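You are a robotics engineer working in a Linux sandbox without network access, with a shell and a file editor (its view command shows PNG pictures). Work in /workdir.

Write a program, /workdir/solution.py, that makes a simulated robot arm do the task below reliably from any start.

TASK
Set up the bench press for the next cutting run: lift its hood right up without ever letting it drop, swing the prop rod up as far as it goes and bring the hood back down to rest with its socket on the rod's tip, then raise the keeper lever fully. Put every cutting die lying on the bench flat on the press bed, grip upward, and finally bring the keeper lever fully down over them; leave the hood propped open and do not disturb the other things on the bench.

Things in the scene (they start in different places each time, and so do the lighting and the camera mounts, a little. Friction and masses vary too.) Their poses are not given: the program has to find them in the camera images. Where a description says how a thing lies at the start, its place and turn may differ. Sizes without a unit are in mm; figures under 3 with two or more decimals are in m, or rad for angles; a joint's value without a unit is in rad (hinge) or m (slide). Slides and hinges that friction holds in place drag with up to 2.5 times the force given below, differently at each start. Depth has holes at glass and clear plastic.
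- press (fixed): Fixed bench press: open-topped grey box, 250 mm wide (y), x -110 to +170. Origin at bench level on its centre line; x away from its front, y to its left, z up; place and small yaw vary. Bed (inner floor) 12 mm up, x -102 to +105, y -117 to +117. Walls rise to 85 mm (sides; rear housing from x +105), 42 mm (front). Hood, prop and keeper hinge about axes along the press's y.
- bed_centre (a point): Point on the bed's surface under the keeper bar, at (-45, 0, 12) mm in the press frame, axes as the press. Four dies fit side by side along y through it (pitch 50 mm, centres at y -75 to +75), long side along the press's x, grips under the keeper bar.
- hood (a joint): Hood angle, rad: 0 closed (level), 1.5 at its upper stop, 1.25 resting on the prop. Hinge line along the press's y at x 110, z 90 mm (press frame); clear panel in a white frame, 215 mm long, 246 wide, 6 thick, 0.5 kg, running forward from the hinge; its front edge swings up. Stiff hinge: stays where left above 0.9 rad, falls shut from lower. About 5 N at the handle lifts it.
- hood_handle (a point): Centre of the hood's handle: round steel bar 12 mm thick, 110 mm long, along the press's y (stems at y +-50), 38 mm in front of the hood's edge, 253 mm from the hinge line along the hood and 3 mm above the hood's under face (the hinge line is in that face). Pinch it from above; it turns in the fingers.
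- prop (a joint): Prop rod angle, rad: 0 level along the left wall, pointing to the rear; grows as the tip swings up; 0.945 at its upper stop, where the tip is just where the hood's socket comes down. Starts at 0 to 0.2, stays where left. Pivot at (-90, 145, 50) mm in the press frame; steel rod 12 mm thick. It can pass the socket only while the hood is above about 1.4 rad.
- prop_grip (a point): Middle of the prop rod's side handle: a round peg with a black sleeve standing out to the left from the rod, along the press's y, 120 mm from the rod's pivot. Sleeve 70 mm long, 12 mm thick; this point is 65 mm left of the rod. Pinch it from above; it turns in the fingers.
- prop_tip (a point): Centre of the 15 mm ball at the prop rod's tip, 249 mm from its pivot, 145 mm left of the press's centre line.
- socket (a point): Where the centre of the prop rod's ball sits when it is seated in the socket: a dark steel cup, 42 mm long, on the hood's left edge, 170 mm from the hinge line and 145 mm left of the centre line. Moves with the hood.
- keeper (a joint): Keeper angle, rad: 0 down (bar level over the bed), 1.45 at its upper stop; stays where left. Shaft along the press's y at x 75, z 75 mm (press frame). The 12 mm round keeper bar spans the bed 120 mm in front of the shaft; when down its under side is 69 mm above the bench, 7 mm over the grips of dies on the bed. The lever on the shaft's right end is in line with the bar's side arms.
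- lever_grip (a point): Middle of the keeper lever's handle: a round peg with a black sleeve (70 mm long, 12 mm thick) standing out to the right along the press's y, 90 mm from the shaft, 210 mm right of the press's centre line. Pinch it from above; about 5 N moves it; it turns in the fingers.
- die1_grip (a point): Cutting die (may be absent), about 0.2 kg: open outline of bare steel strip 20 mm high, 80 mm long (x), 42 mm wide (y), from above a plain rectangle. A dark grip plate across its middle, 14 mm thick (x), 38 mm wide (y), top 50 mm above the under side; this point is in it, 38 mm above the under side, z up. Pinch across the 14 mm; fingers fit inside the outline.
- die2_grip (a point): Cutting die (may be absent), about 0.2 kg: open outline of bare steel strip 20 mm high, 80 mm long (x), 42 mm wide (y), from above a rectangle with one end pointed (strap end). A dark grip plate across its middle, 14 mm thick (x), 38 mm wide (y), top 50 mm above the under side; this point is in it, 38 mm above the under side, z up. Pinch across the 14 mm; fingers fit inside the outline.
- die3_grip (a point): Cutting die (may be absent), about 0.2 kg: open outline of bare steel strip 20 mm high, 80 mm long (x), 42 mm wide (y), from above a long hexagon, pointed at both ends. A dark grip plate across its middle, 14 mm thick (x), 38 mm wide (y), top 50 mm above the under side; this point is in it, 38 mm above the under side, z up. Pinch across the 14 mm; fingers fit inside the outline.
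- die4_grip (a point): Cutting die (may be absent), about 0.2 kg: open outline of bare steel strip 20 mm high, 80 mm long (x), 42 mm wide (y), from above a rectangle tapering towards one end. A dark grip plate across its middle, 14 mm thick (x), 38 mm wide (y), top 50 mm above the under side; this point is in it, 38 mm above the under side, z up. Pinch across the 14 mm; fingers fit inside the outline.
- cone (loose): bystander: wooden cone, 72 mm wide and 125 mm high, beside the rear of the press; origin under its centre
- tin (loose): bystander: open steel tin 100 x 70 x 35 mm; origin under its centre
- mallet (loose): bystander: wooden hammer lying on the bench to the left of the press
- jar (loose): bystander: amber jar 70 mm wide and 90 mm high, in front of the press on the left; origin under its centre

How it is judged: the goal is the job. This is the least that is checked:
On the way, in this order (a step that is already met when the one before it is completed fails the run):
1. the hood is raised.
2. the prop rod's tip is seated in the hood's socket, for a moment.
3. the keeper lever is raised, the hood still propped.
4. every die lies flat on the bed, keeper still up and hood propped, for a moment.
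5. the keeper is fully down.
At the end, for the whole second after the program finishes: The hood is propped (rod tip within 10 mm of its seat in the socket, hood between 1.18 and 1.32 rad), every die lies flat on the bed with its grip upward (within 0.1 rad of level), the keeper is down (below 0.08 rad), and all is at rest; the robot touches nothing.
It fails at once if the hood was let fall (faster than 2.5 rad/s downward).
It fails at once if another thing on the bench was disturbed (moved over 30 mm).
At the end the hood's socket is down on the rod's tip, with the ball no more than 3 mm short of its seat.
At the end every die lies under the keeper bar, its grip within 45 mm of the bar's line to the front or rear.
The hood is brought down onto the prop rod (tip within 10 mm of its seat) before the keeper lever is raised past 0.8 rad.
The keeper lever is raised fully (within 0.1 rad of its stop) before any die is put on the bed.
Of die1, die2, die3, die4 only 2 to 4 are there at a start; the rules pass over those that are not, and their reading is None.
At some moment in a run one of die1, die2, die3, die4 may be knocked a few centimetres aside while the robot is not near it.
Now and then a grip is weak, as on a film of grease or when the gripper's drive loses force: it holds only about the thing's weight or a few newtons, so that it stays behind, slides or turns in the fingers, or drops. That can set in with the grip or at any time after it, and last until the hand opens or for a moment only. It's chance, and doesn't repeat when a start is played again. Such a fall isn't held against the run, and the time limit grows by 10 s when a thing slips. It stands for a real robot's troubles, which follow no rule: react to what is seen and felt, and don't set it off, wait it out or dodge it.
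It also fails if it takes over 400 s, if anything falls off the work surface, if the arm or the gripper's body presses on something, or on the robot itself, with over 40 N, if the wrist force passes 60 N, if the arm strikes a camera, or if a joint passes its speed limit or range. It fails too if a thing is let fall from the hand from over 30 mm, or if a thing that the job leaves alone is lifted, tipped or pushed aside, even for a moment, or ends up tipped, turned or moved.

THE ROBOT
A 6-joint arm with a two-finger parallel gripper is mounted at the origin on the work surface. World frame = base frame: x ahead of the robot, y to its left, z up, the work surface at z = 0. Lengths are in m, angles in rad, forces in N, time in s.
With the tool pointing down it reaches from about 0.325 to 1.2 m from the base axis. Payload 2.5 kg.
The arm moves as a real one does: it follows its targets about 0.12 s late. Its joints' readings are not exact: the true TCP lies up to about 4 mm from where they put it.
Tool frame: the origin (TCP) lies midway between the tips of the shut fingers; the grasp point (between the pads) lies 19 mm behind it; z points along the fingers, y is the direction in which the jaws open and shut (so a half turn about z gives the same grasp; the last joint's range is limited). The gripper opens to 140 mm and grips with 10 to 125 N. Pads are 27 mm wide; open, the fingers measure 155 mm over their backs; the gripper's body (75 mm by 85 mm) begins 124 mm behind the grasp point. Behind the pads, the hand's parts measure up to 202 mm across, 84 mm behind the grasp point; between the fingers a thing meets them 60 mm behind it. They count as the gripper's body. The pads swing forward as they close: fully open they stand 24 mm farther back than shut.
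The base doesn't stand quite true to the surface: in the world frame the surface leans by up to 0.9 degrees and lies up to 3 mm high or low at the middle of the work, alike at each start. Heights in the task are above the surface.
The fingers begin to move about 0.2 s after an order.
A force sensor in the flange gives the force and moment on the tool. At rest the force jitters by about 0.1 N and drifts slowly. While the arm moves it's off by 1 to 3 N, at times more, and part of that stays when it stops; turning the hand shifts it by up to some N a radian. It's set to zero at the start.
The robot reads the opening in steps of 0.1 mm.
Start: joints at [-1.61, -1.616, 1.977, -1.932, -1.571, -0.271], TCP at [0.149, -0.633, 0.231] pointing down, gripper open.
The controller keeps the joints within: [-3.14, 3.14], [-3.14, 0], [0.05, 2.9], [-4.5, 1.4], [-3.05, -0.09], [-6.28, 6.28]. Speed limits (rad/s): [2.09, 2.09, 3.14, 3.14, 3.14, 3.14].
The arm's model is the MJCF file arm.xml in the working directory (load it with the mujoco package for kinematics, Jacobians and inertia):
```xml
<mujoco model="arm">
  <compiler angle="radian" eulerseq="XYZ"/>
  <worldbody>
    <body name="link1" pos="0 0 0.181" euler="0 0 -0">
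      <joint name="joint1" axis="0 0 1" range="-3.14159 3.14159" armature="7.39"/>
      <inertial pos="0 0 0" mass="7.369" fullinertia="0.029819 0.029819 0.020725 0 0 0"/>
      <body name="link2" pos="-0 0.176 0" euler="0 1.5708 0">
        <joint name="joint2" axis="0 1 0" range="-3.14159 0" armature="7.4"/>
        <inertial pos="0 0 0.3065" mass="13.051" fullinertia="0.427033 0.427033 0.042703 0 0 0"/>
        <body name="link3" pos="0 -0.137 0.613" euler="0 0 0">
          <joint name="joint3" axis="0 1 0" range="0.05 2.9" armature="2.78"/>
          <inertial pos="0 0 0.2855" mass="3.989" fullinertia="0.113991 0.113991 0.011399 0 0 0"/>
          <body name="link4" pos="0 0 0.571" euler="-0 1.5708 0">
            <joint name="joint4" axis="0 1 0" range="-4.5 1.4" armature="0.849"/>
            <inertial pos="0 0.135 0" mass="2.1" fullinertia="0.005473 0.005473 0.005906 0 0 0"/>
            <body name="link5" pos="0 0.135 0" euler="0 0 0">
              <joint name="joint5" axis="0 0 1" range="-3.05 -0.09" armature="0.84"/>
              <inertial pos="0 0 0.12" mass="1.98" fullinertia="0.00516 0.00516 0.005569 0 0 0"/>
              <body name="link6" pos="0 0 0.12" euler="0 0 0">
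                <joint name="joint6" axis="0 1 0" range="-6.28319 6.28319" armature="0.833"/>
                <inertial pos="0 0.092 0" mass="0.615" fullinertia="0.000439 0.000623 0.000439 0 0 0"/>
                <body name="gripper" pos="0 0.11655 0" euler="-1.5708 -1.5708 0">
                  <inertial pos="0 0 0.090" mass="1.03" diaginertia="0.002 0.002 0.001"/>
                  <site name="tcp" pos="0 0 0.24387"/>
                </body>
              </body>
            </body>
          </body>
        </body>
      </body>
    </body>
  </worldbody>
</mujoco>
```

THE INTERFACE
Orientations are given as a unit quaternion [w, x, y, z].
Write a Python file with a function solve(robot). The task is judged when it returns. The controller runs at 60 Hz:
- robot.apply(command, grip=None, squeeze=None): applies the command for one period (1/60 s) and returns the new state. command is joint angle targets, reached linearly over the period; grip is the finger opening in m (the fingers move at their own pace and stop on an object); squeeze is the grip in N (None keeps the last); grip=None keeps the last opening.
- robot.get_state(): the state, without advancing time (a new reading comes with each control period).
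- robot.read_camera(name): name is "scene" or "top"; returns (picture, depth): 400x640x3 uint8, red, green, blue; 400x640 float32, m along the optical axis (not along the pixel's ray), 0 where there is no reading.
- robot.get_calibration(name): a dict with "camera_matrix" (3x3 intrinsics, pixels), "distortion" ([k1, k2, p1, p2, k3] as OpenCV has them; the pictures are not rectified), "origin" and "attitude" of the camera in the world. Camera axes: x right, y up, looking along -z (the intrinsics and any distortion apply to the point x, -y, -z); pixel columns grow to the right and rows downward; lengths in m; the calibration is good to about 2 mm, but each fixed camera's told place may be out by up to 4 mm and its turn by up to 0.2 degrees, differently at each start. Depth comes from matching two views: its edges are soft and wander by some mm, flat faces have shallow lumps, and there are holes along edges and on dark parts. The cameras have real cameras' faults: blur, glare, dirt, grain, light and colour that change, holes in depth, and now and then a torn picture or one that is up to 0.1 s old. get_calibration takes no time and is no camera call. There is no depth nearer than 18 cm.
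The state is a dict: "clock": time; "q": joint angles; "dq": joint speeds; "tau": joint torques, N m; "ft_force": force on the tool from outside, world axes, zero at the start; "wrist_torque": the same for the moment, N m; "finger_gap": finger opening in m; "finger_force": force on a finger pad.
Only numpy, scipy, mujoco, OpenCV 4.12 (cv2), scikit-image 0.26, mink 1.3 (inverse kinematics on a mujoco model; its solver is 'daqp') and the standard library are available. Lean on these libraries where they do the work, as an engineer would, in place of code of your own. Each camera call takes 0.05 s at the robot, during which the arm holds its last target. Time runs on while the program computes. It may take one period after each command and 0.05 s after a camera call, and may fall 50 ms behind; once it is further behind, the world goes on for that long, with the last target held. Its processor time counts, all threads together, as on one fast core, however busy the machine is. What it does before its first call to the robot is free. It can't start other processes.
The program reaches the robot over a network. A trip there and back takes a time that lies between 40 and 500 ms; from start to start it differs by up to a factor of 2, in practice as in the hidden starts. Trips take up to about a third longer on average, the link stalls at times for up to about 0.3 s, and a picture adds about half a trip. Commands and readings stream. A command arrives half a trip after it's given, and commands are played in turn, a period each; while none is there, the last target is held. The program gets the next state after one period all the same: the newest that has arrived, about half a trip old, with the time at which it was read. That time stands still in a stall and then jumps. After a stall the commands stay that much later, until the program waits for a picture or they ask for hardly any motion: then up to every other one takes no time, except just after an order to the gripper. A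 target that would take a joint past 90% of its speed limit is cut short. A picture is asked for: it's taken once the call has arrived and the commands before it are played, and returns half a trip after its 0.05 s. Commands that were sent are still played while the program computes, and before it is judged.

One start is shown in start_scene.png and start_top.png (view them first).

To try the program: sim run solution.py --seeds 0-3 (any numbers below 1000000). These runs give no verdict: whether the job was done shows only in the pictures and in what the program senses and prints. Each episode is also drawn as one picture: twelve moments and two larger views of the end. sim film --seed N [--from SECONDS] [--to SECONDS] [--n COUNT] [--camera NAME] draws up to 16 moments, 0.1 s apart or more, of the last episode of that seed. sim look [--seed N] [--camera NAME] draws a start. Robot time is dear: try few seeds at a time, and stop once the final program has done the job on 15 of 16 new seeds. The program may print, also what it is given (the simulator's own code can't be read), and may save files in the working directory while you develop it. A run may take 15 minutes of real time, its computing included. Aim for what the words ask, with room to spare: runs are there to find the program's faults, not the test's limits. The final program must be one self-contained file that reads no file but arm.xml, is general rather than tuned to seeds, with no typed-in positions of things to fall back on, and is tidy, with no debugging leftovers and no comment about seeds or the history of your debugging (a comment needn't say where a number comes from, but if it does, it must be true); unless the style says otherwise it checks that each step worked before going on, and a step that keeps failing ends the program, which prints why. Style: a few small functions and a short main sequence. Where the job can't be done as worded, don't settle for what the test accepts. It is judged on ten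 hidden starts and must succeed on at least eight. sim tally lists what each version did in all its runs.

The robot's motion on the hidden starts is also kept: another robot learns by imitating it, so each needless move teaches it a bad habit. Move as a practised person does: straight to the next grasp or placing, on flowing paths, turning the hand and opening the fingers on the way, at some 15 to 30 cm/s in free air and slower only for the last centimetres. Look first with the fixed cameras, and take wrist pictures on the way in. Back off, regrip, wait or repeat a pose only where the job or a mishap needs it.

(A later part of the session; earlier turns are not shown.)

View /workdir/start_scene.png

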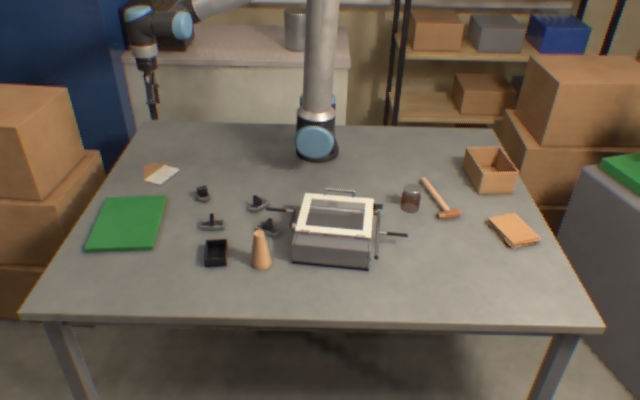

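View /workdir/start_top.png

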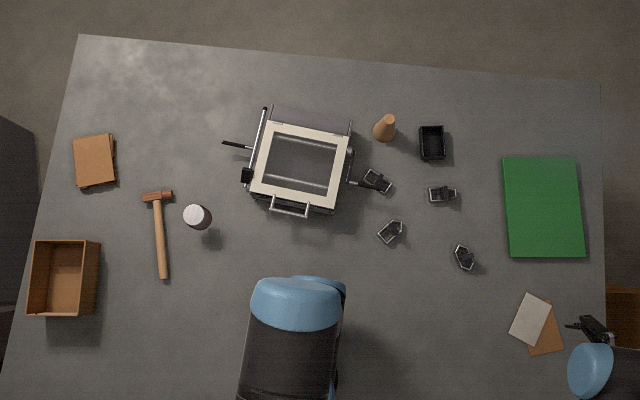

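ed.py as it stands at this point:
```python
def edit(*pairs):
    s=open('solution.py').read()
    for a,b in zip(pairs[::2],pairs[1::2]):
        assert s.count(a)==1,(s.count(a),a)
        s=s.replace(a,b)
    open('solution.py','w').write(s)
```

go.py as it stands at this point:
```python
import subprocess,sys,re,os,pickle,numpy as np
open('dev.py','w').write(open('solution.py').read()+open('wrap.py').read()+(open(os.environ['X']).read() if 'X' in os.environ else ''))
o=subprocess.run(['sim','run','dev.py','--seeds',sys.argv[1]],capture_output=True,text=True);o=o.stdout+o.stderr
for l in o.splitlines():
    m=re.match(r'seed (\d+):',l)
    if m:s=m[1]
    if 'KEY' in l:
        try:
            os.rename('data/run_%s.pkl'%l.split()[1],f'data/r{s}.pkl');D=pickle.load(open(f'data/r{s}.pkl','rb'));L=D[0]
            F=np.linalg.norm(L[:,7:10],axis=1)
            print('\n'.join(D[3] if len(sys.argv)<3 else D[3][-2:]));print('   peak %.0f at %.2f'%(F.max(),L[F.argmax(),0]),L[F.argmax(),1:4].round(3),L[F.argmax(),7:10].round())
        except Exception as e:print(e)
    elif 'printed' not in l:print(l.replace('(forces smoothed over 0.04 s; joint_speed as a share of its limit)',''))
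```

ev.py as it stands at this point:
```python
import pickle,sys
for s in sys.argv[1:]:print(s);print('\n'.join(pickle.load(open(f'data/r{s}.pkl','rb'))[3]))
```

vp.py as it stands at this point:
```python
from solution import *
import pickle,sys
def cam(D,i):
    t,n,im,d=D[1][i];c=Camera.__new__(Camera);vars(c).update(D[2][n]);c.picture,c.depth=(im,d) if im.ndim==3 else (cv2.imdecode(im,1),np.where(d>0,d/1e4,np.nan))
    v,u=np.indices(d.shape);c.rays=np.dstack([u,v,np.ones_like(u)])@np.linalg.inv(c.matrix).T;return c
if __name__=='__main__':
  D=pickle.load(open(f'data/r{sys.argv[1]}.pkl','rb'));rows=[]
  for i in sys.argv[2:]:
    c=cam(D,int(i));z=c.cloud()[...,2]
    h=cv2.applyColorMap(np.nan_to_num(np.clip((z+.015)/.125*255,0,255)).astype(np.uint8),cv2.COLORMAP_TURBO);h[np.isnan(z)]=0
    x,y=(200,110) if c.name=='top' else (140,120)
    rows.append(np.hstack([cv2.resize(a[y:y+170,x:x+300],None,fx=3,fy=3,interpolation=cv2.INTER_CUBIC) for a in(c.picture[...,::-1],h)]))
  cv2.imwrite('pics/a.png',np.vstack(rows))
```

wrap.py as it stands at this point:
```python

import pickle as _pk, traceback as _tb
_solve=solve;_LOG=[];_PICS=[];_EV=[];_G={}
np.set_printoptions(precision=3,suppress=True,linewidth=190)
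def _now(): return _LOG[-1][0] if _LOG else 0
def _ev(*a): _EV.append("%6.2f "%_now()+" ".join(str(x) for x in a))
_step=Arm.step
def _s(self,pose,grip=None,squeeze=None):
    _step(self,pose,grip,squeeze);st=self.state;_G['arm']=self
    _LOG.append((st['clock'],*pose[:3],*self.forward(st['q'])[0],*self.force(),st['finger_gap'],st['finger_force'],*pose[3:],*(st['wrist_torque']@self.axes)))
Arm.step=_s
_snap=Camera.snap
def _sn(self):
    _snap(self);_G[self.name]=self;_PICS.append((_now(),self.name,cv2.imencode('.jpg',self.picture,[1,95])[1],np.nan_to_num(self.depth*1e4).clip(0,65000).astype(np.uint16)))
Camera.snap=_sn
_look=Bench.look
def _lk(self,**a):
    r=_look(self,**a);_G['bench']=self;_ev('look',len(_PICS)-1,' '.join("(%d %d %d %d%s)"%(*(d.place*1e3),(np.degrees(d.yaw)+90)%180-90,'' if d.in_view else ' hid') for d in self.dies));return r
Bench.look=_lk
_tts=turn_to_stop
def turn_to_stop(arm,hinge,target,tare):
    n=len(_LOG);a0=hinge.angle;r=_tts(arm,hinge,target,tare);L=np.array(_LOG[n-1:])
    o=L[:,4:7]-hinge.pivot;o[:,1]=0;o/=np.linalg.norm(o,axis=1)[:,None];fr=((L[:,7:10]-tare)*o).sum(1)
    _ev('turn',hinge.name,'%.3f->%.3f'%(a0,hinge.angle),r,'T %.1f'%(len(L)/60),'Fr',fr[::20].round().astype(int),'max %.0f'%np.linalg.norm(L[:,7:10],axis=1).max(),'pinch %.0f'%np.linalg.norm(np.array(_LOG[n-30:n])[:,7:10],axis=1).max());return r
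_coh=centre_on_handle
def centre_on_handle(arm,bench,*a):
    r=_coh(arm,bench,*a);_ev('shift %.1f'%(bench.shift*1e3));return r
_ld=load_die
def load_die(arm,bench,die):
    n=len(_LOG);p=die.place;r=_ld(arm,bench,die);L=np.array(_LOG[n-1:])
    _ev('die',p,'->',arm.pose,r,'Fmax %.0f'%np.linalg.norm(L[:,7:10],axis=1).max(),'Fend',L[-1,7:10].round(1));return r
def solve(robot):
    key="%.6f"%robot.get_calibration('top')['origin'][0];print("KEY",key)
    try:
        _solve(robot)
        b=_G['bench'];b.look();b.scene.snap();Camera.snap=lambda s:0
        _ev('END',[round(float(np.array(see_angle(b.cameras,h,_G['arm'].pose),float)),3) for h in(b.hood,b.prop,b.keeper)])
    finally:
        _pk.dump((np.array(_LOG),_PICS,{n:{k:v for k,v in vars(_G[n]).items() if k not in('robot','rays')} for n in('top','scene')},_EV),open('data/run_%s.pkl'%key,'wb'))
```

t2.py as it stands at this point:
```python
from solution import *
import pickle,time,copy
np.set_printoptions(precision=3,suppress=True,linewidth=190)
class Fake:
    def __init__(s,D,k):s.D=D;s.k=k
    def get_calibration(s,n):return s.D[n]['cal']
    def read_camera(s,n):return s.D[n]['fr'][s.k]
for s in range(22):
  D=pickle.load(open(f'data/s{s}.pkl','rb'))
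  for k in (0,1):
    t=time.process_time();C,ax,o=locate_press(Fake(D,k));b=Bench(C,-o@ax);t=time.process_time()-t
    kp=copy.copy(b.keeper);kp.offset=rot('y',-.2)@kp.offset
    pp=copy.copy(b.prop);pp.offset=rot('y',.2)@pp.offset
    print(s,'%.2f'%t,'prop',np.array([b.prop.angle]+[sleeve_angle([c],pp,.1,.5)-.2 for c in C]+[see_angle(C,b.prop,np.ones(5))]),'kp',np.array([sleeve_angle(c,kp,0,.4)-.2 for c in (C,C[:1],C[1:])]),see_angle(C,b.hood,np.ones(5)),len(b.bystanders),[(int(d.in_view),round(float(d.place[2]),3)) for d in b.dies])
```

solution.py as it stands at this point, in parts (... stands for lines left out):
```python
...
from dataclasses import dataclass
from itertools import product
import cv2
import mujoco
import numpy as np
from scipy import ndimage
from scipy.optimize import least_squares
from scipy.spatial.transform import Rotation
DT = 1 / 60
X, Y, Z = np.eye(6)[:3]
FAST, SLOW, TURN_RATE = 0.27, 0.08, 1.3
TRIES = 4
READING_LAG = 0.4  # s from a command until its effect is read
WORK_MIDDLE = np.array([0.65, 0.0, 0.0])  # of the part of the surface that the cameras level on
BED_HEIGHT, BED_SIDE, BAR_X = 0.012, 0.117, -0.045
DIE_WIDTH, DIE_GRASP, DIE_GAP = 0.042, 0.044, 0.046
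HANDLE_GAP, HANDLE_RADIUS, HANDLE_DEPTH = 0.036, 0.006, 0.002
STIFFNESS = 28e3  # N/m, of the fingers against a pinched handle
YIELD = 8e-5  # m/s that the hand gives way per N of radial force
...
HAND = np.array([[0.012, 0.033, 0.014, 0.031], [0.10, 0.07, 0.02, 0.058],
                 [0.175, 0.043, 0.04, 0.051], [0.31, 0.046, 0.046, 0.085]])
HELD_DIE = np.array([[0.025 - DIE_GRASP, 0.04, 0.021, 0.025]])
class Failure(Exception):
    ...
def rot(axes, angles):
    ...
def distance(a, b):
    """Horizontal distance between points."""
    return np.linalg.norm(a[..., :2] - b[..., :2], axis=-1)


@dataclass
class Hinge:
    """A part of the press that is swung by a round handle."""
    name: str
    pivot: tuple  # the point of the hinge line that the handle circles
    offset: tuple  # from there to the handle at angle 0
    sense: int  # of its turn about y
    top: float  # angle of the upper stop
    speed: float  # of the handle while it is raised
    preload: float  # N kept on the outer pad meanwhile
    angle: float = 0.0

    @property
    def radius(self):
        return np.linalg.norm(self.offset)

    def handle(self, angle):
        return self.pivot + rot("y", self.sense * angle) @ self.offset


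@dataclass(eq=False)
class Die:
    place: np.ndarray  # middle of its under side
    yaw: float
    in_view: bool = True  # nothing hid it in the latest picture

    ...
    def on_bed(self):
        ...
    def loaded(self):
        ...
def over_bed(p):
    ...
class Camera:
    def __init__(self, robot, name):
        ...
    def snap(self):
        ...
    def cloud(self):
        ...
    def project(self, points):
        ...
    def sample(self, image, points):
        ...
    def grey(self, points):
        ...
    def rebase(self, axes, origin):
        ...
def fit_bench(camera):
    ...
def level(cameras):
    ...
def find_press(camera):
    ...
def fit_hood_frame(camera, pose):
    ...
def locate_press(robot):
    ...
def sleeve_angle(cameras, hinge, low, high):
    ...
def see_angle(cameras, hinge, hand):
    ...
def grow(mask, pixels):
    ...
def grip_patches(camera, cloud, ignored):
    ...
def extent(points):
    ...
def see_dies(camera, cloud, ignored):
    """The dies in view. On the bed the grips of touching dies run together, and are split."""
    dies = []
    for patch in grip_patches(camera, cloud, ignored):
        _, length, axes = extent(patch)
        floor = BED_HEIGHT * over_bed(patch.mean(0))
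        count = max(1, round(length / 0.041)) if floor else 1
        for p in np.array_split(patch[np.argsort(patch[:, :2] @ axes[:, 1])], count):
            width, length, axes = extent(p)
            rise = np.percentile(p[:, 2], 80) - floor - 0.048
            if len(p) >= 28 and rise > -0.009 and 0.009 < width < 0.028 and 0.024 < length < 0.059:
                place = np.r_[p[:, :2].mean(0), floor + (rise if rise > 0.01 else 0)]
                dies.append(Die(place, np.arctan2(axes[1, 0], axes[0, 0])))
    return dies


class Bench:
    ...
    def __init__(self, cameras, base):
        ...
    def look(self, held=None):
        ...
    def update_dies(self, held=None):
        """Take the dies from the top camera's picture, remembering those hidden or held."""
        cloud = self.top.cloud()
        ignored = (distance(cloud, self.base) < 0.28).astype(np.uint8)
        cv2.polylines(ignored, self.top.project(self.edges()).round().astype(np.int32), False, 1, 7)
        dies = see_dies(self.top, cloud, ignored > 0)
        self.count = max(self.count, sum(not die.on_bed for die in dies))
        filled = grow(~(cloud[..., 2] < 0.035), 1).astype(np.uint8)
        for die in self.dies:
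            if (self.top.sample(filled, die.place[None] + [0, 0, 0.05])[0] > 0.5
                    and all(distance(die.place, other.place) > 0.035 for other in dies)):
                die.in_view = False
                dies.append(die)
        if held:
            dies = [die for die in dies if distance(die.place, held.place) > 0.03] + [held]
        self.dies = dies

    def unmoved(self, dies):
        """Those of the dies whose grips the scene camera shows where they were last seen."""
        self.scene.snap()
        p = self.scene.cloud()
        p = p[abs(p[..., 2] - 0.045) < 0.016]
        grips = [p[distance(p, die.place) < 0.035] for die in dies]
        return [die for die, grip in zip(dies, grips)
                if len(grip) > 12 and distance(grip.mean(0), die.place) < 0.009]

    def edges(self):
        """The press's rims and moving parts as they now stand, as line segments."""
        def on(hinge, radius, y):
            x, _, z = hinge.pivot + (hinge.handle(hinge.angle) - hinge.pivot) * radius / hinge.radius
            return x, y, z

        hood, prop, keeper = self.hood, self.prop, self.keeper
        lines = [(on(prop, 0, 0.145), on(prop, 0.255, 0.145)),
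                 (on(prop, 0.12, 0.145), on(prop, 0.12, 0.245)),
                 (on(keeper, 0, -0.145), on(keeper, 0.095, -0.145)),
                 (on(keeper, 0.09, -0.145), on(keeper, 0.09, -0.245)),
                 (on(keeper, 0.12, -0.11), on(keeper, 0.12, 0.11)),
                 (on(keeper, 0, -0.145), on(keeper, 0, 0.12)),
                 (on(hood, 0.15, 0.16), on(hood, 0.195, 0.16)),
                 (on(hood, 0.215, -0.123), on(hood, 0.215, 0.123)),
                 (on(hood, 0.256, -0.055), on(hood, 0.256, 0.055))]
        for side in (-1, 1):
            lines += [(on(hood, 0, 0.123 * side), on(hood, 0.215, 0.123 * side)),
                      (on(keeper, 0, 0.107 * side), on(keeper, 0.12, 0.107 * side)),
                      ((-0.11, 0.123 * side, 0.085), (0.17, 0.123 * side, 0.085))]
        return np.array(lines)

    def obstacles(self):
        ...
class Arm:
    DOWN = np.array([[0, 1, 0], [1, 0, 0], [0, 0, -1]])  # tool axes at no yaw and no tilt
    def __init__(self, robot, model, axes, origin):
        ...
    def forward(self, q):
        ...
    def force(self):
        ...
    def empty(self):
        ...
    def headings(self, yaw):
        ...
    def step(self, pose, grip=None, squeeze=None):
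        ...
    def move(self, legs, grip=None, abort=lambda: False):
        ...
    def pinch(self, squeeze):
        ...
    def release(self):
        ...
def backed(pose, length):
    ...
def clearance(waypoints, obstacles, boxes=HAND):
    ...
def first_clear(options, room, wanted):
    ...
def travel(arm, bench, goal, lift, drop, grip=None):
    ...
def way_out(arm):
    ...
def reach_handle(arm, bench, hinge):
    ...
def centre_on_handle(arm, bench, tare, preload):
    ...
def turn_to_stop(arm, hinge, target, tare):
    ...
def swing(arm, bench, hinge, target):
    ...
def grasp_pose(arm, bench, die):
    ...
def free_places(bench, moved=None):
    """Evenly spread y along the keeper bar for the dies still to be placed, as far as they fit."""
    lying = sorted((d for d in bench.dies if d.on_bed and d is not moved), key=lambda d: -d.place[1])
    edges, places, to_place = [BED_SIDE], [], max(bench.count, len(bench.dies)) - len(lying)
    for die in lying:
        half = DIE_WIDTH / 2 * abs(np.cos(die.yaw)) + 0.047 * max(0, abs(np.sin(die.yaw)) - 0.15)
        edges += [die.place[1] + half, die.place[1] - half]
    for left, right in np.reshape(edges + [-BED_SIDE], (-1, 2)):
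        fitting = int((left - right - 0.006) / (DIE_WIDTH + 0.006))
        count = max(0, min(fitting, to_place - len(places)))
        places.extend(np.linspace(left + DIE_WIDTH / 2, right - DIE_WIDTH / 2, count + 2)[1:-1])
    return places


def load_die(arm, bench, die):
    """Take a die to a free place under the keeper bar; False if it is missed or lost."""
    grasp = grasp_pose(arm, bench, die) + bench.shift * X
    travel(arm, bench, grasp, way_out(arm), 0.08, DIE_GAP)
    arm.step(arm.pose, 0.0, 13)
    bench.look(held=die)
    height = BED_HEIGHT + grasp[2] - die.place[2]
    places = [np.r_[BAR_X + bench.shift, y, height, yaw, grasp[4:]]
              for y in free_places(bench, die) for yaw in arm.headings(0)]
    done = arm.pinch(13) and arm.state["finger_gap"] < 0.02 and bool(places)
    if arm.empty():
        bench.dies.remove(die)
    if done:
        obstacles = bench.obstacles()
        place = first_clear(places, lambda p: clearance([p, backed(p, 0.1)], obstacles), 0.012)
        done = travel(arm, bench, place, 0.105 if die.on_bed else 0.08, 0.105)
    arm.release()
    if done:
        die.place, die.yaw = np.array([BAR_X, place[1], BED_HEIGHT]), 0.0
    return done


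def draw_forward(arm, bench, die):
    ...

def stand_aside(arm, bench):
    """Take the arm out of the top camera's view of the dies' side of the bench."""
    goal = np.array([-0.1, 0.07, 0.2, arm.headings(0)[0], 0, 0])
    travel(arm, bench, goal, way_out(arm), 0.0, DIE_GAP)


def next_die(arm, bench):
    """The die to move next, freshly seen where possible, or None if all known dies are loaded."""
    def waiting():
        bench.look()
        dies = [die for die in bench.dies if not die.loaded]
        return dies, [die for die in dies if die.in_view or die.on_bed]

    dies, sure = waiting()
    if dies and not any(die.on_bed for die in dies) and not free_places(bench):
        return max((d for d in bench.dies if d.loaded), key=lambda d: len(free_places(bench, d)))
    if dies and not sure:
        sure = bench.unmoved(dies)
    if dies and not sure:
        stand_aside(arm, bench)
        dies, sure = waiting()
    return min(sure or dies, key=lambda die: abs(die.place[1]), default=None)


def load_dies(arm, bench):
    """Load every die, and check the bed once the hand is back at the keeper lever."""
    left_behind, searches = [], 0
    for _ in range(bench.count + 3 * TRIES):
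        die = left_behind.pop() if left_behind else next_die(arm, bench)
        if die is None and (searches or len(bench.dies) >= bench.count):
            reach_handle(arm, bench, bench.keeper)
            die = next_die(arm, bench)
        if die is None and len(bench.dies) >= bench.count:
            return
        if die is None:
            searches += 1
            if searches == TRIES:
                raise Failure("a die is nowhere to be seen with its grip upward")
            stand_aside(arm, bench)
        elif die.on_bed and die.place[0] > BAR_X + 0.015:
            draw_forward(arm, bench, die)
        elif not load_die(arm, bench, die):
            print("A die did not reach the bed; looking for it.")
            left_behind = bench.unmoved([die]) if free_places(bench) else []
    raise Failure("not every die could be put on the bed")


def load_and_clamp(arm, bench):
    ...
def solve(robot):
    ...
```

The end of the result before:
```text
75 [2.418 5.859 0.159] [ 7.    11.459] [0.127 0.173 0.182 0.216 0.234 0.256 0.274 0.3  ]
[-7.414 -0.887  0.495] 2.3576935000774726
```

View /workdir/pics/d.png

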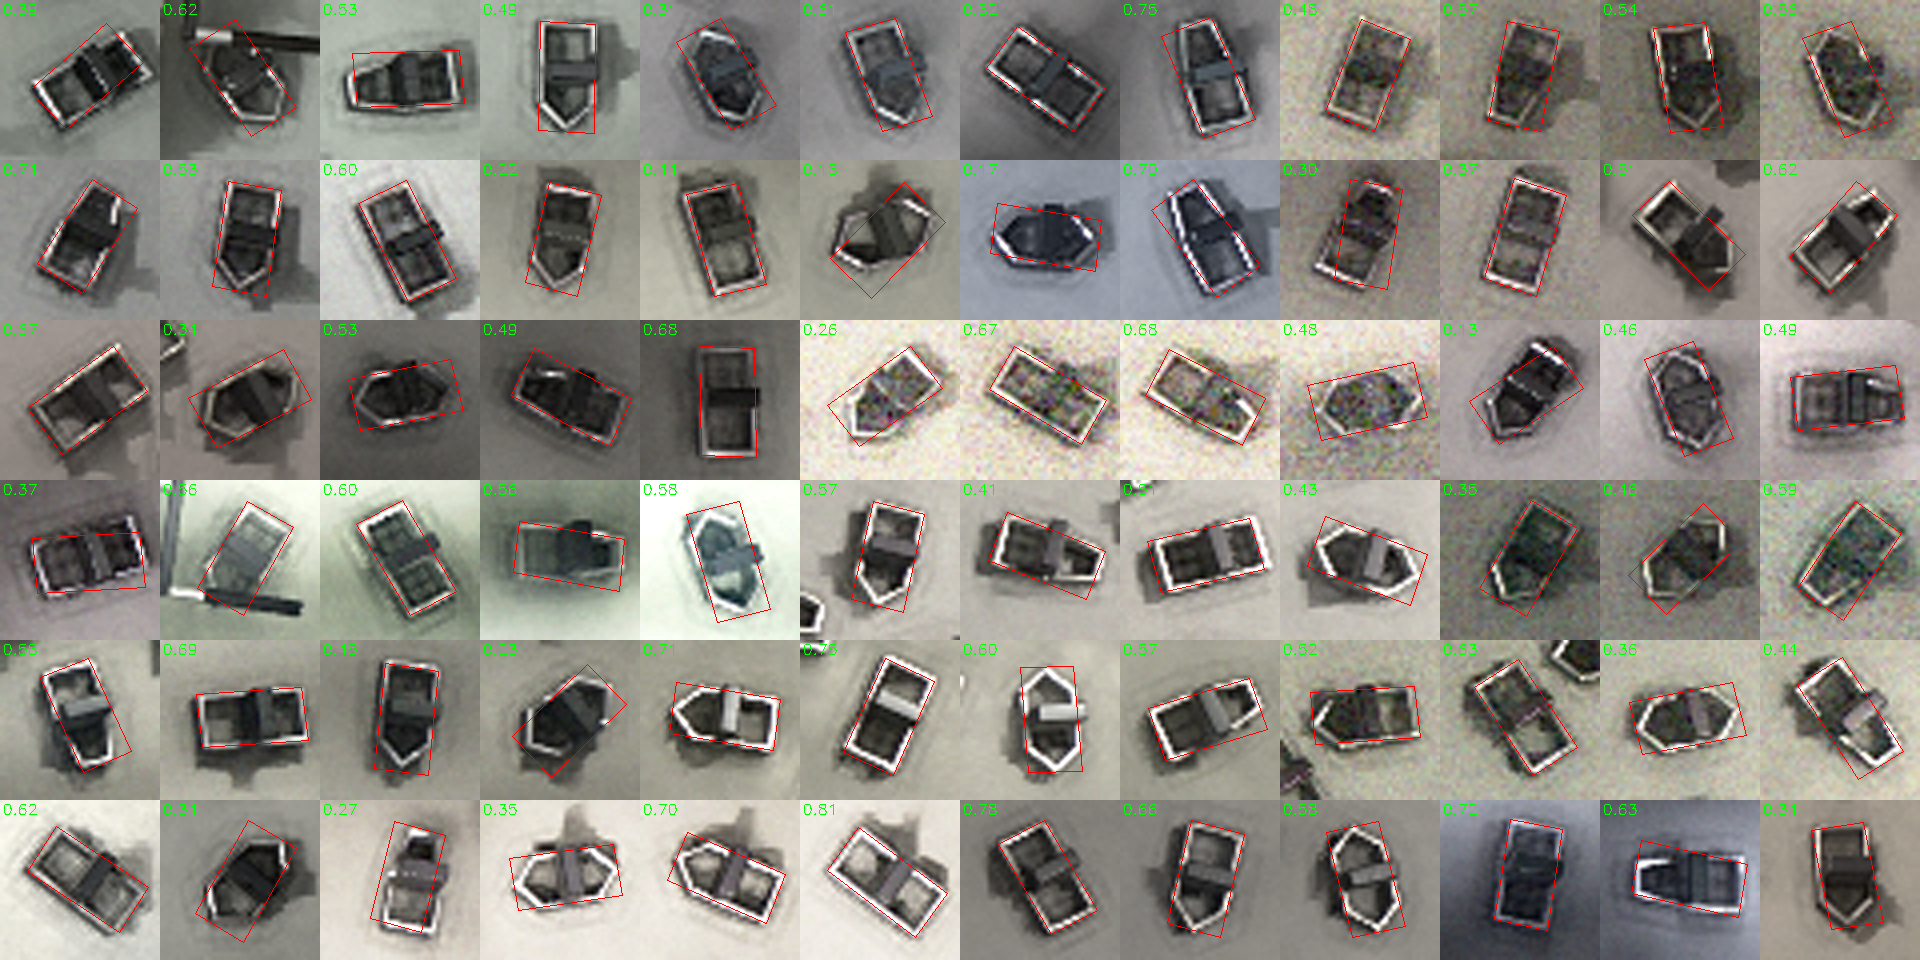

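```bash
cd /workdir; python - <<'E'
from ed import edit
s=open('solution.py').read()
def between(a,b): return s[s.index(a):s.index(b)]
edit("    in_view: bool = True  # nothing hid it in the latest picture\n","",
"                die.in_view = False\n","",
"""                place = np.r_[p[:, :2].mean(0), floor + (rise if rise > 0.01 else 0)]
""","""                centre = p.mean(0) + 0.004 * (p.mean(0) - camera.origin)  # only near faces are seen
                place = np.r_[centre[:2], floor + (rise if rise > 0.01 else 0)]
""",
between("    def unmoved(","    def edges("),'''    def has_moved(self, die):
        """True if the scene camera can see the die's place, and its grip is no longer there."""
        self.scene.snap()
        grip, cloud = die.place + [0, 0, 0.04], self.scene.cloud()
        nearest = cv2.erode(np.nan_to_num(distance(cloud, self.scene.origin), nan=9), np.ones((7, 13)))
        if self.scene.sample(nearest, grip[None])[0] < distance(grip, self.scene.origin) - 0.05:
            return False
        p = cloud[(abs(cloud[..., 2] - grip[2] - 0.003) < 0.014) & (distance(cloud, grip) < 0.035)]
        return len(p) < 8 or distance(p.mean(0), grip) > 0.011

''',
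between("    edges, places, to_place","    arm.step(arm.pose, 0.0, 13)"),'''    edges = [BED_SIDE]
    for die in lying:
        half = DIE_WIDTH / 2 * abs(np.cos(die.yaw)) + 0.047 * max(0, abs(np.sin(die.yaw)) - 0.2)
        edges += [die.place[1] + half, die.place[1] - half]
    left, right = np.reshape(edges + [-BED_SIDE], (-1, 2)).T
    counts = np.zeros(len(left), int)
    for _ in range(max(bench.count, len(lying) + 1) - len(lying)):
        gaps = (left - right - (counts + 1) * DIE_WIDTH) / (counts + 2)
        counts[gaps.argmax()] += gaps.max() > 0.005
    return [y for a, b, n in zip(left, right, counts)
            for y in np.linspace(a + DIE_WIDTH / 2, b - DIE_WIDTH / 2, n + 2)[1:-1]]


def load_die(arm, bench, die):
    """Take a die to a free place under the keeper bar; False if it has moved, or is lost."""
    grasp = grasp_pose(arm, bench, die) + bench.shift * X
    travel(arm, bench, backed(grasp, 0.06), way_out(arm), 0.02, DIE_GAP)
    if not die.on_bed and bench.has_moved(die):
        stand_aside(arm, bench)
        return False
    arm.move([(backed(grasp, 0.012), FAST), (grasp, SLOW)])
''',
between("def next_die(","def load_dies("),'''def next_die(bench):
    """Look, and return the die to move next, or None if all the known dies are loaded."""
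    bench.look()
    waiting = [die for die in bench.dies if not die.loaded]
    if waiting and not any(die.on_bed for die in waiting) and not free_places(bench):
        return max((d for d in bench.dies if d.loaded), key=lambda d: len(free_places(bench, d)))
    return min(waiting, key=lambda die: abs(die.place[1]), default=None)


''',
"    left_behind, searches = [], 0\n","    searches = 0\n",
"left_behind.pop() if left_behind else next_die(arm, bench)","next_die(bench)",
"die = next_die(arm, bench)","die = next_die(bench)",
"""            print("A die did not reach the bed; looking for it.")
            left_behind = bench.unmoved([die]) if free_places(bench) else []
""","""            print("A die moved or slipped; trying again.")
""")
edit("max(bench.count, len(lying) + 1) - len(lying)","max(1, bench.count - len(lying))")
w=open('wrap.py').read()
w=w.replace("    r=_look(self,**a)","    old=list(self.dies);r=_look(self,**a)").replace("'' if d.in_view else","'' if d not in old else")
open('wrap.py','w').write(w)
E
cat > t5.py <<'E'
exec(open('t2.py').read().split('for s in')[0])
rng=np.random.default_rng(0);A=[]
for s in range(22):
  D=pickle.load(open(f'data/s{s}.pkl','rb'));F=Fake(D,0);C,ax,o=locate_press(F);b=Bench(C,-o@ax);F.k=1
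  for d in b.dies:
    A.append([b.has_moved(Die(d.place+rot('z',rng.uniform(0,6.3))[0]*r,0)) for r in(0,.018,.03,.06)])
print(len(A),np.sum(A,0))
E
python t5.py; python go.py 31,40-44 q
```

```text
75 [ 0 68 71 71]
seed 31: ran (72.84 s, 0.21 s of it while the program computed)
  peaks : {'wrist_N': 28.64, 'joint_speed': 0.37}
 70.71 look 17 (-43 0 12 4 hid) (-45 -67 12 0 hid) (-42 69 12 -7 hid)
 70.71 END [1.25, 0.944, 0.0]
   peak 25 at 5.73 [-0.148  0.     0.097] [-18.  -2.  18.]
    A die moved or slipped; trying again.
    The press is set up with 3 dies.
seed 40: ran (83.39 s, 0.23 s of it while the program computed)
  peaks : {'wrist_N': 31.98, 'joint_speed': 0.38}
 81.02 look 21 (-42 81 12 0 hid) (-42 24 12 -3 hid) (-42 -31 12 -10 hid) (-42 -85 12 4 hid)
 81.02 END [1.24, 0.944, 0.0]
   peak 23 at 79.81 [-0.007 -0.21   0.067] [-11.  -2.  20.]
    A die moved or slipped; trying again.
    The press is set up with 4 dies.
seed 41: ran (74.32 s, 0.2 s of it while the program computed)
  peaks : {'wrist_N': 35.38, 'joint_speed': 0.39}
 71.81 look 18 (-46 -69 12 -7 hid) (-46 0 12 -5 hid) (-46 72 12 -9 hid)
 71.81 END [1.24, 0.942, nan]
   peak 25 at 31.38 [ 0.071 -0.21   0.172] [-24.   2.   7.]
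    A die moved or slipped; trying again.
    The press is set up with 3 dies.
seed 42: ran (87.52 s, 0.21 s of it while the program computed)
  peaks : {'wrist_N': 40.11, 'joint_speed': 0.47}
 84.96 look 22 (-45 -90 12 -2 hid) (-43 -29 12 -2 hid) (-41 28 12 -1 hid) (-41 83 12 -2 hid)
 84.96 END [1.24, 0.944, nan]
   peak 28 at 30.72 [ 0.053 -0.21   0.168] [-22.   2.  18.]
    A die moved or slipped; trying again.
    The press is set up with 4 dies.
seed 43: ran (70.43 s, 0.2 s of it while the program computed)
  peaks : {'wrist_N': 30.04, 'joint_speed': 0.37}
 68.12 look 16 (-43 -75 12 -2 hid) (-43 48 12 0 hid) (-46 -14 12 -6 hid)
 68.12 END [1.24, 0.942, 0.0]
   peak 24 at 17.63 [-0.019  0.21   0.15 ] [ 17.   2. -17.]
    The press is set up with 3 dies.
seed 44: ran (61.01 s, 0.19 s of it while the program computed)
  peaks : {'wrist_N': 32.51, 'joint_speed': 0.43}
 58.51 look 12 (-30 93 12 5 hid) (-45 -27 12 -5 hid)
 58.51 END [1.24, 0.942, 0.0]
   peak 26 at 6.09 [-0.146  0.     0.107] [-19.  -1.  18.]
    The press is set up with 2 dies.
seed 31 drawn, picture: /workdir/pics/film_45_31.png
seed 40 drawn, picture: /workdir/pics/film_45_40.png
seed 41 drawn, picture: /workdir/pics/film_45_41.png
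seed 42 drawn, picture: /workdir/pics/film_45_42.png
seed 43 drawn, picture: /workdir/pics/film_45_43.png
seed 44 drawn, picture: /workdir/pics/film_45_44.png
6 run
```

```bash
cd /workdir; python ev.py 31 40 41 42 | grep -v -E "shift|turn (hood|prop)"; sim film --seed 42 --from 3 --to 42 --n 16
```

View /workdir/pics/film_45_42.png

```text
31
 16.63 look 2 (-47 -448 0 -32) (-178 -556 0 19) (-224 -436 0 -6)
 29.62 turn keeper 0.000->1.477 True T 4.3 Fr [-14   0  -5  -4  -1   1   6  12  11   6   2   2   1] max 17 pinch 21
 29.75 look 3 (-180 -558 0 16) (-223 -437 0 -7) (-47 -448 0 -32 hid)
 33.70 look 5 (-44 -451 0 -32) (-180 -558 0 16 hid) (-223 -437 0 -7 hid)
 37.86 die [-0.223 -0.437  0.   ] -> [-0.049  0.069  0.056 -3.142  0.     0.   ] True Fmax 21 Fend [ 0.8 -0.3 -2.1]
 37.86 look 6 (-26 -450 0 -36) (-178 -558 0 18) (-45 69 12 0 hid)
 44.35 die [-0.026 -0.45   0.   ] -> [-0.1    0.07   0.2   -3.142  0.     0.   ] False Fmax 5 Fend [ 0.4 -2.2 -1. ]
 44.35 look 8 (-6 -449 0 -33) (-179 -557 0 17) (-45 69 12 0 hid)
 48.98 look 10 (-41 67 12 -6) (-179 -557 0 17 hid) (-6 -449 0 -33 hid)
 52.84 die [-0.007 -0.45   0.   ] -> [-0.049 -0.001  0.056 -3.142  0.     0.   ] True Fmax 6 Fend [ 0.5  0.5 -3. ]
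 52.84 look 11 (-178 -559 0 18) (-41 67 12 -6 hid) (-45 0 12 0 hid)
 57.68 look 13 (-41 68 12 -5) (-44 1 12 -2) (-178 -559 0 18 hid)
 61.76 die [-0.179 -0.56   0.   ] -> [-0.049 -0.068  0.056 -3.142  0.     0.   ] True Fmax 7 Fend [-0.  -0.5 -1.6]
 61.76 look 14 (-44 67 12 -9) (-44 1 12 -2 hid) (-45 -68 12 0 hid)
 64.30 look 15 (-43 0 12 4) (-45 -67 12 0) (-42 69 12 -7)
 69.42 turn keeper 1.450->-0.069 True T 4.0 Fr [-1 -4  2  2  1 -2  2  4  3  3  3  2  7] max 21 pinch 2
 69.54 look 16 (-43 0 12 4 hid) (-45 -67 12 0 hid) (-42 69 12 -7 hid)
 70.71 look 17 (-43 0 12 4 hid) (-45 -67 12 0 hid) (-42 69 12 -7 hid)
 70.71 END [1.25, 0.944, 0.0]
40
 17.37 look 2 (42 -619 0 -15) (-5 -453 0 62) (-107 -409 0 -82) (-87 -543 0 -35)
 30.94 turn keeper 0.060->1.468 True T 4.1 Fr [-20  -1  -7  -6  -6  -2   3   7   5   0  -2  -2   1] max 22 pinch 22
 31.06 look 3 (77 -671 0 -21) (-89 -543 0 -49) (-5 -453 0 62 hid) (-107 -409 0 -82 hid)
 34.98 look 5 (77 -674 0 -16) (-89 -543 0 -49 hid) (-5 -453 0 62 hid) (-107 -409 0 -82 hid)
 39.18 die [-0.108 -0.409  0.   ] -> [-0.037  0.083  0.056 -3.142  0.     0.   ] True Fmax 21 Fend [ 1.8 -1.6 -2. ]
 39.18 look 6 (76 -672 0 -8) (-6 -452 0 58) (-88 -541 0 -49) (-45 82 12 0 hid)
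 44.08 look 8 (75 -673 0 -11) (-43 81 12 -3) (-88 -541 0 -49 hid) (-6 -452 0 58 hid)
 48.12 die [-0.007 -0.452  0.   ] -> [-0.037  0.026  0.056 -3.142  0.     0.   ] True Fmax 8 Fend [-1.1 -0.7 -3. ]
 48.12 look 9 (74 -673 0 -11) (-89 -542 0 -37) (-43 81 12 -3 hid) (-45 26 12 0 hid)
 53.12 look 11 (-41 80 12 -2) (-42 24 12 2) (74 -673 0 -11 hid) (-89 -542 0 -37 hid)
 57.31 die [-0.09  -0.543  0.   ] -> [-0.037 -0.029  0.056 -3.142  0.     0.   ] True Fmax 5 Fend [ 0.6 -0.7 -2.4]
 57.31 look 12 (76 -672 0 -19) (-41 80 12 -2 hid) (-42 24 12 2 hid) (-45 -29 12 0 hid)
 62.64 look 14 (-43 81 12 3) (-41 24 12 -9) (-42 -31 12 -6) (76 -672 0 -19 hid)
 64.45 die [ 0.077 -0.672  0.   ] -> [ 0.069 -0.612  0.128 -3.443  0.     0.   ] False Fmax 9 Fend [ 1.4 -0.4  0.9]
 64.45 look 15 (-43 81 12 2) (-41 25 12 -6) (-41 -30 12 -11) (76 -672 0 -19 hid)
 67.42 look 17 (-43 80 12 2) (-42 24 12 -3) (-43 -30 12 -9) (76 -672 0 -19 hid)
 72.02 die [ 0.077 -0.672  0.   ] -> [-0.037 -0.084  0.056 -3.142  0.     0.   ] True Fmax 5 Fend [ 0.3 -1.2 -2.3]
 72.02 look 18 (-44 82 12 -3) (-42 24 12 -3 hid) (-43 -30 12 -9 hid) (-45 -83 12 0 hid)
 74.54 look 19 (-42 81 12 0) (-42 24 12 -3) (-42 -31 12 -10) (-42 -85 12 4)
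 79.64 turn keeper 1.450->-0.072 True T 4.0 Fr [ 3  2  5  4  1 -1  0  2  3  2  3  3  6] max 14 pinch 5
 79.81 look 20 (-42 81 12 0 hid) (-42 24 12 -3 hid) (-42 -31 12 -10 hid) (-42 -85 12 4 hid)
 81.02 look 21 (-42 81 12 0 hid) (-42 24 12 -3 hid) (-42 -31 12 -10 hid) (-42 -85 12 4 hid)
 81.02 END [1.24, 0.944, 0.0]
41
 17.29 look 2 (-124 -562 0 73) (-154 -452 0 -18) (-240 -375 0 -79)
 31.22 turn keeper 0.028->1.484 True T 4.5 Fr [-13   1  -3  -3  -1   1   7  14  18  14   6   2   0   6] max 21 pinch 18
 31.38 look 3 (-126 -560 0 79) (-152 -451 0 -14) (-239 -376 0 -75)
 35.37 look 5 (-122 -562 0 80) (-152 -451 0 -14 hid) (-239 -376 0 -75 hid)
 37.16 die [-0.24  -0.377  0.   ] -> [-0.211 -0.32   0.129 -4.291  0.     0.   ] False Fmax 25 Fend [1.3 0.4 0.7]
 37.16 look 6 (-124 -561 0 78) (-152 -451 0 -14 hid) (-239 -376 0 -75 hid)
 40.33 look 8 (-123 -561 0 79) (-152 -451 0 -14 hid) (-239 -376 0 -75 hid)
 44.45 die [-0.24  -0.377  0.   ] -> [-0.041  0.069  0.056 -3.142  0.     0.   ] True Fmax 6 Fend [-0.6 -1.2 -3. ]
 44.45 look 9 (-124 -561 0 81) (-152 -451 0 -17) (-45 69 12 0 hid)
 49.23 look 11 (-45 73 12 -8) (-124 -561 0 81 hid) (-152 -451 0 -17 hid)
 53.31 die [-0.152 -0.451  0.   ] -> [-0.041  0.003  0.056 -3.142  0.     0.   ] True Fmax 7 Fend [-1.7  0.2 -1.4]
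 53.31 look 12 (-125 -561 0 76) (-45 73 12 -8 hid) (-45 2 12 0 hid)
 58.11 look 14 (-45 1 12 -5) (-46 73 12 -7) (-125 -561 0 76 hid)
 62.27 die [-0.125 -0.561  0.   ] -> [-0.041 -0.068  0.056 -3.142  0.     0.   ] True Fmax 6 Fend [-0.4 -1.7 -1.9]
 62.27 look 15 (-45 1 12 -5 hid) (-46 73 12 -7 hid) (-45 -68 12 0 hid)
 65.03 look 16 (-46 -69 12 -7) (-46 0 12 -5) (-46 72 12 -9)
 70.40 turn keeper 1.450->-0.072 True T 4.2 Fr [3 2 2 5 4 1 1 2 3 5 3 3 2] max 14 pinch 3
 70.53 look 17 (-46 -69 12 -7 hid) (-46 0 12 -5 hid) (-46 72 12 -9 hid)
 71.81 look 18 (-46 -69 12 -7 hid) (-46 0 12 -5 hid) (-46 72 12 -9 hid)
 71.81 END [1.24, 0.942, nan]
42
 18.12 look 2 (28 -422 0 -33) (-76 -232 0 44) (-104 -321 0 35) (-244 -342 0 -77)
 32.94 turn keeper 0.096->1.495 True T 4.8 Fr [-6 -2 -1  1  8 13 16 24 26 17  6  2  0  4  9] max 28 pinch 9
 33.06 look 3 (-79 -225 0 54) (28 -422 0 -33 hid) (-104 -321 0 35 hid) (-244 -342 0 -77 hid)
 36.68 look 5 (27 -422 0 -41) (-104 -321 0 35 hid) (-244 -342 0 -77 hid) (-79 -225 0 54 hid)
 40.35 die [-0.079 -0.226  0.   ] -> [-0.044  0.083  0.056 -3.142  0.     0.   ] True Fmax 28 Fend [ 1.1  0.2 -2.5]
 40.35 look 6 (26 -424 0 -42) (-102 -322 0 39) (-244 -344 0 -72) (-45 82 12 0 hid)
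 44.94 look 8 (9 26 12 3) (26 -424 0 -42 hid) (-244 -344 0 -72 hid) (-102 -322 0 39 hid)
 46.77 die [-0.103 -0.322  0.   ] -> [-0.088 -0.253  0.133 -2.623  0.     0.   ] False Fmax 9 Fend [-1.9 -1.   1.3]
 46.77 look 9 (8 26 12 6) (26 -424 0 -42 hid) (-244 -344 0 -72 hid) (-102 -322 0 39 hid)
 51.67 look 10 (26 -422 0 -35) (-105 -325 0 36) (-243 -343 0 -78) (-45 26 12 6 hid)
 55.89 look 12 (-42 29 12 0) (26 -422 0 -35 hid) (-243 -343 0 -78 hid) (-105 -325 0 36 hid)
 59.77 die [-0.106 -0.326  0.   ] -> [-0.044  0.084  0.056 -3.142  0.     0.   ] True Fmax 9 Fend [ 2.  -1.5 -3. ]
 59.77 look 13 (29 -421 0 -36) (-245 -343 0 -79) (-42 29 12 0 hid) (-45 83 12 0 hid)
 64.38 look 15 (27 -423 0 -44) (-41 28 12 -2) (-42 82 12 -1) (-245 -343 0 -79 hid)
 68.12 die [-0.245 -0.344  0.   ] -> [-0.044 -0.027  0.056 -3.142  0.     0.   ] True Fmax 9 Fend [ 1.4 -0.5 -3.2]
 68.12 look 16 (28 -420 0 -30) (-41 28 12 -2 hid) (-42 82 12 -1 hid) (-45 -26 12 0 hid)
 72.47 look 18 (-42 -29 12 -5) (-41 28 12 -6) (-42 84 12 -5) (28 -420 0 -30 hid)
 76.11 die [ 0.029 -0.421  0.   ] -> [-0.044 -0.084  0.056 -3.142  0.     0.   ] True Fmax 10 Fend [ 0.9 -0.5 -3. ]
 76.11 look 19 (-43 83 12 -2) (-42 -29 12 -5 hid) (-41 28 12 -6 hid) (-45 -83 12 0 hid)
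 78.70 look 20 (-45 -90 12 -2) (-43 -29 12 -2) (-41 28 12 -1) (-41 83 12 -2)
 83.57 turn keeper 1.450->-0.060 True T 3.7 Fr [0 0 5 2 0 3 0 1 2 2 2 4] max 12 pinch 2
 83.67 look 21 (-45 -90 12 -2 hid) (-43 -29 12 -2 hid) (-41 28 12 -1 hid) (-41 83 12 -2 hid)
 84.96 look 22 (-45 -90 12 -2 hid) (-43 -29 12 -2 hid) (-41 28 12 -1 hid) (-41 83 12 -2 hid)
 84.96 END [1.24, 0.944, nan]
picture: /workdir/pics/part_1_42.png
```

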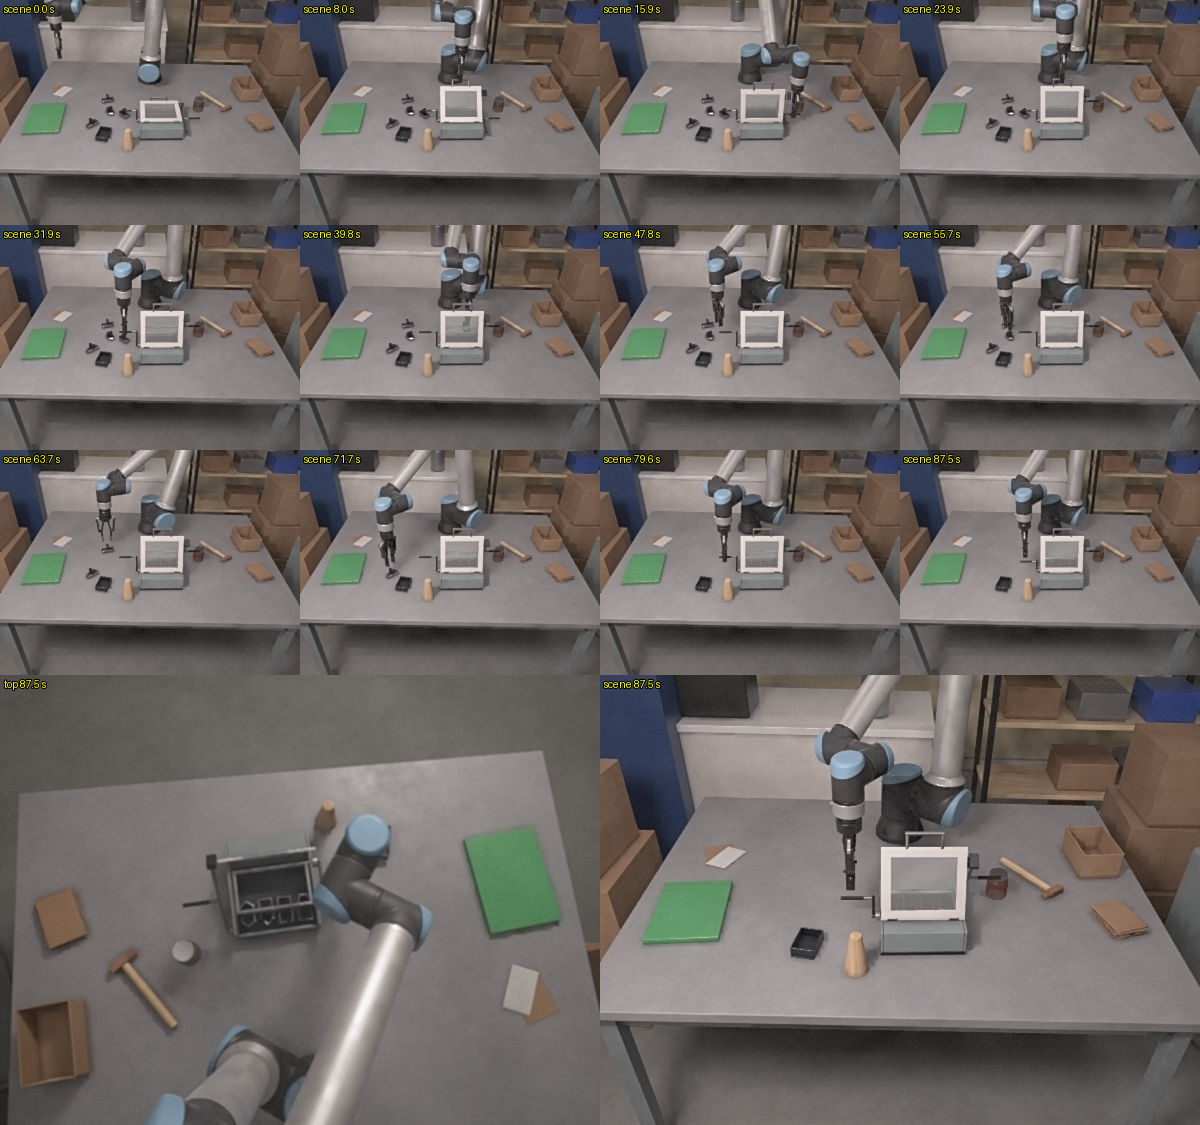

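```bash
cd /workdir; python - <<'E'
from vp import *
T=[]
for s,i in((42,14),(41,4),(40,4)):
  D=pickle.load(open(f'data/r{s}.pkl','rb'));c=cam(D,i);L=D[0];r=L[L[:,0]<=D[1][i][0]][-1];p=r[1:4]-[{42:.001,41:.004,40:.008}[s],0,0];R=rot('ZXY',r[12:15]);print(c.name,r[12:15])
  uv=c.project(p+[0,0,.1]).round().astype(int)
  t=cv2.resize(c.picture[uv[1]-50:uv[1]+55,uv[0]-40:uv[0]+40,::-1],None,fx=8,fy=8,interpolation=cv2.INTER_CUBIC);t=(255*(t/255)**.6).astype(np.uint8)
  for h,a,b,d in HAND:
    k=np.array([[a,0,h+d],[-a,0,h+d],[-a,0,h-d],[a,0,h-d]])@R.T+p
    cv2.polylines(t,[((c.project(k)-uv+[40.5,50.5])*8).astype(np.int32)],True,(0,0,255),1)
  T.append(t)
cv2.imwrite('pics/a.png',np.hstack(T))
E
```

View /workdir/pics/a.png

```text
scene [-4.52576249  0.          0.        ]
scene [-4.45897247  0.          0.        ]
scene [-4.58703942  0.          0.        ]
```

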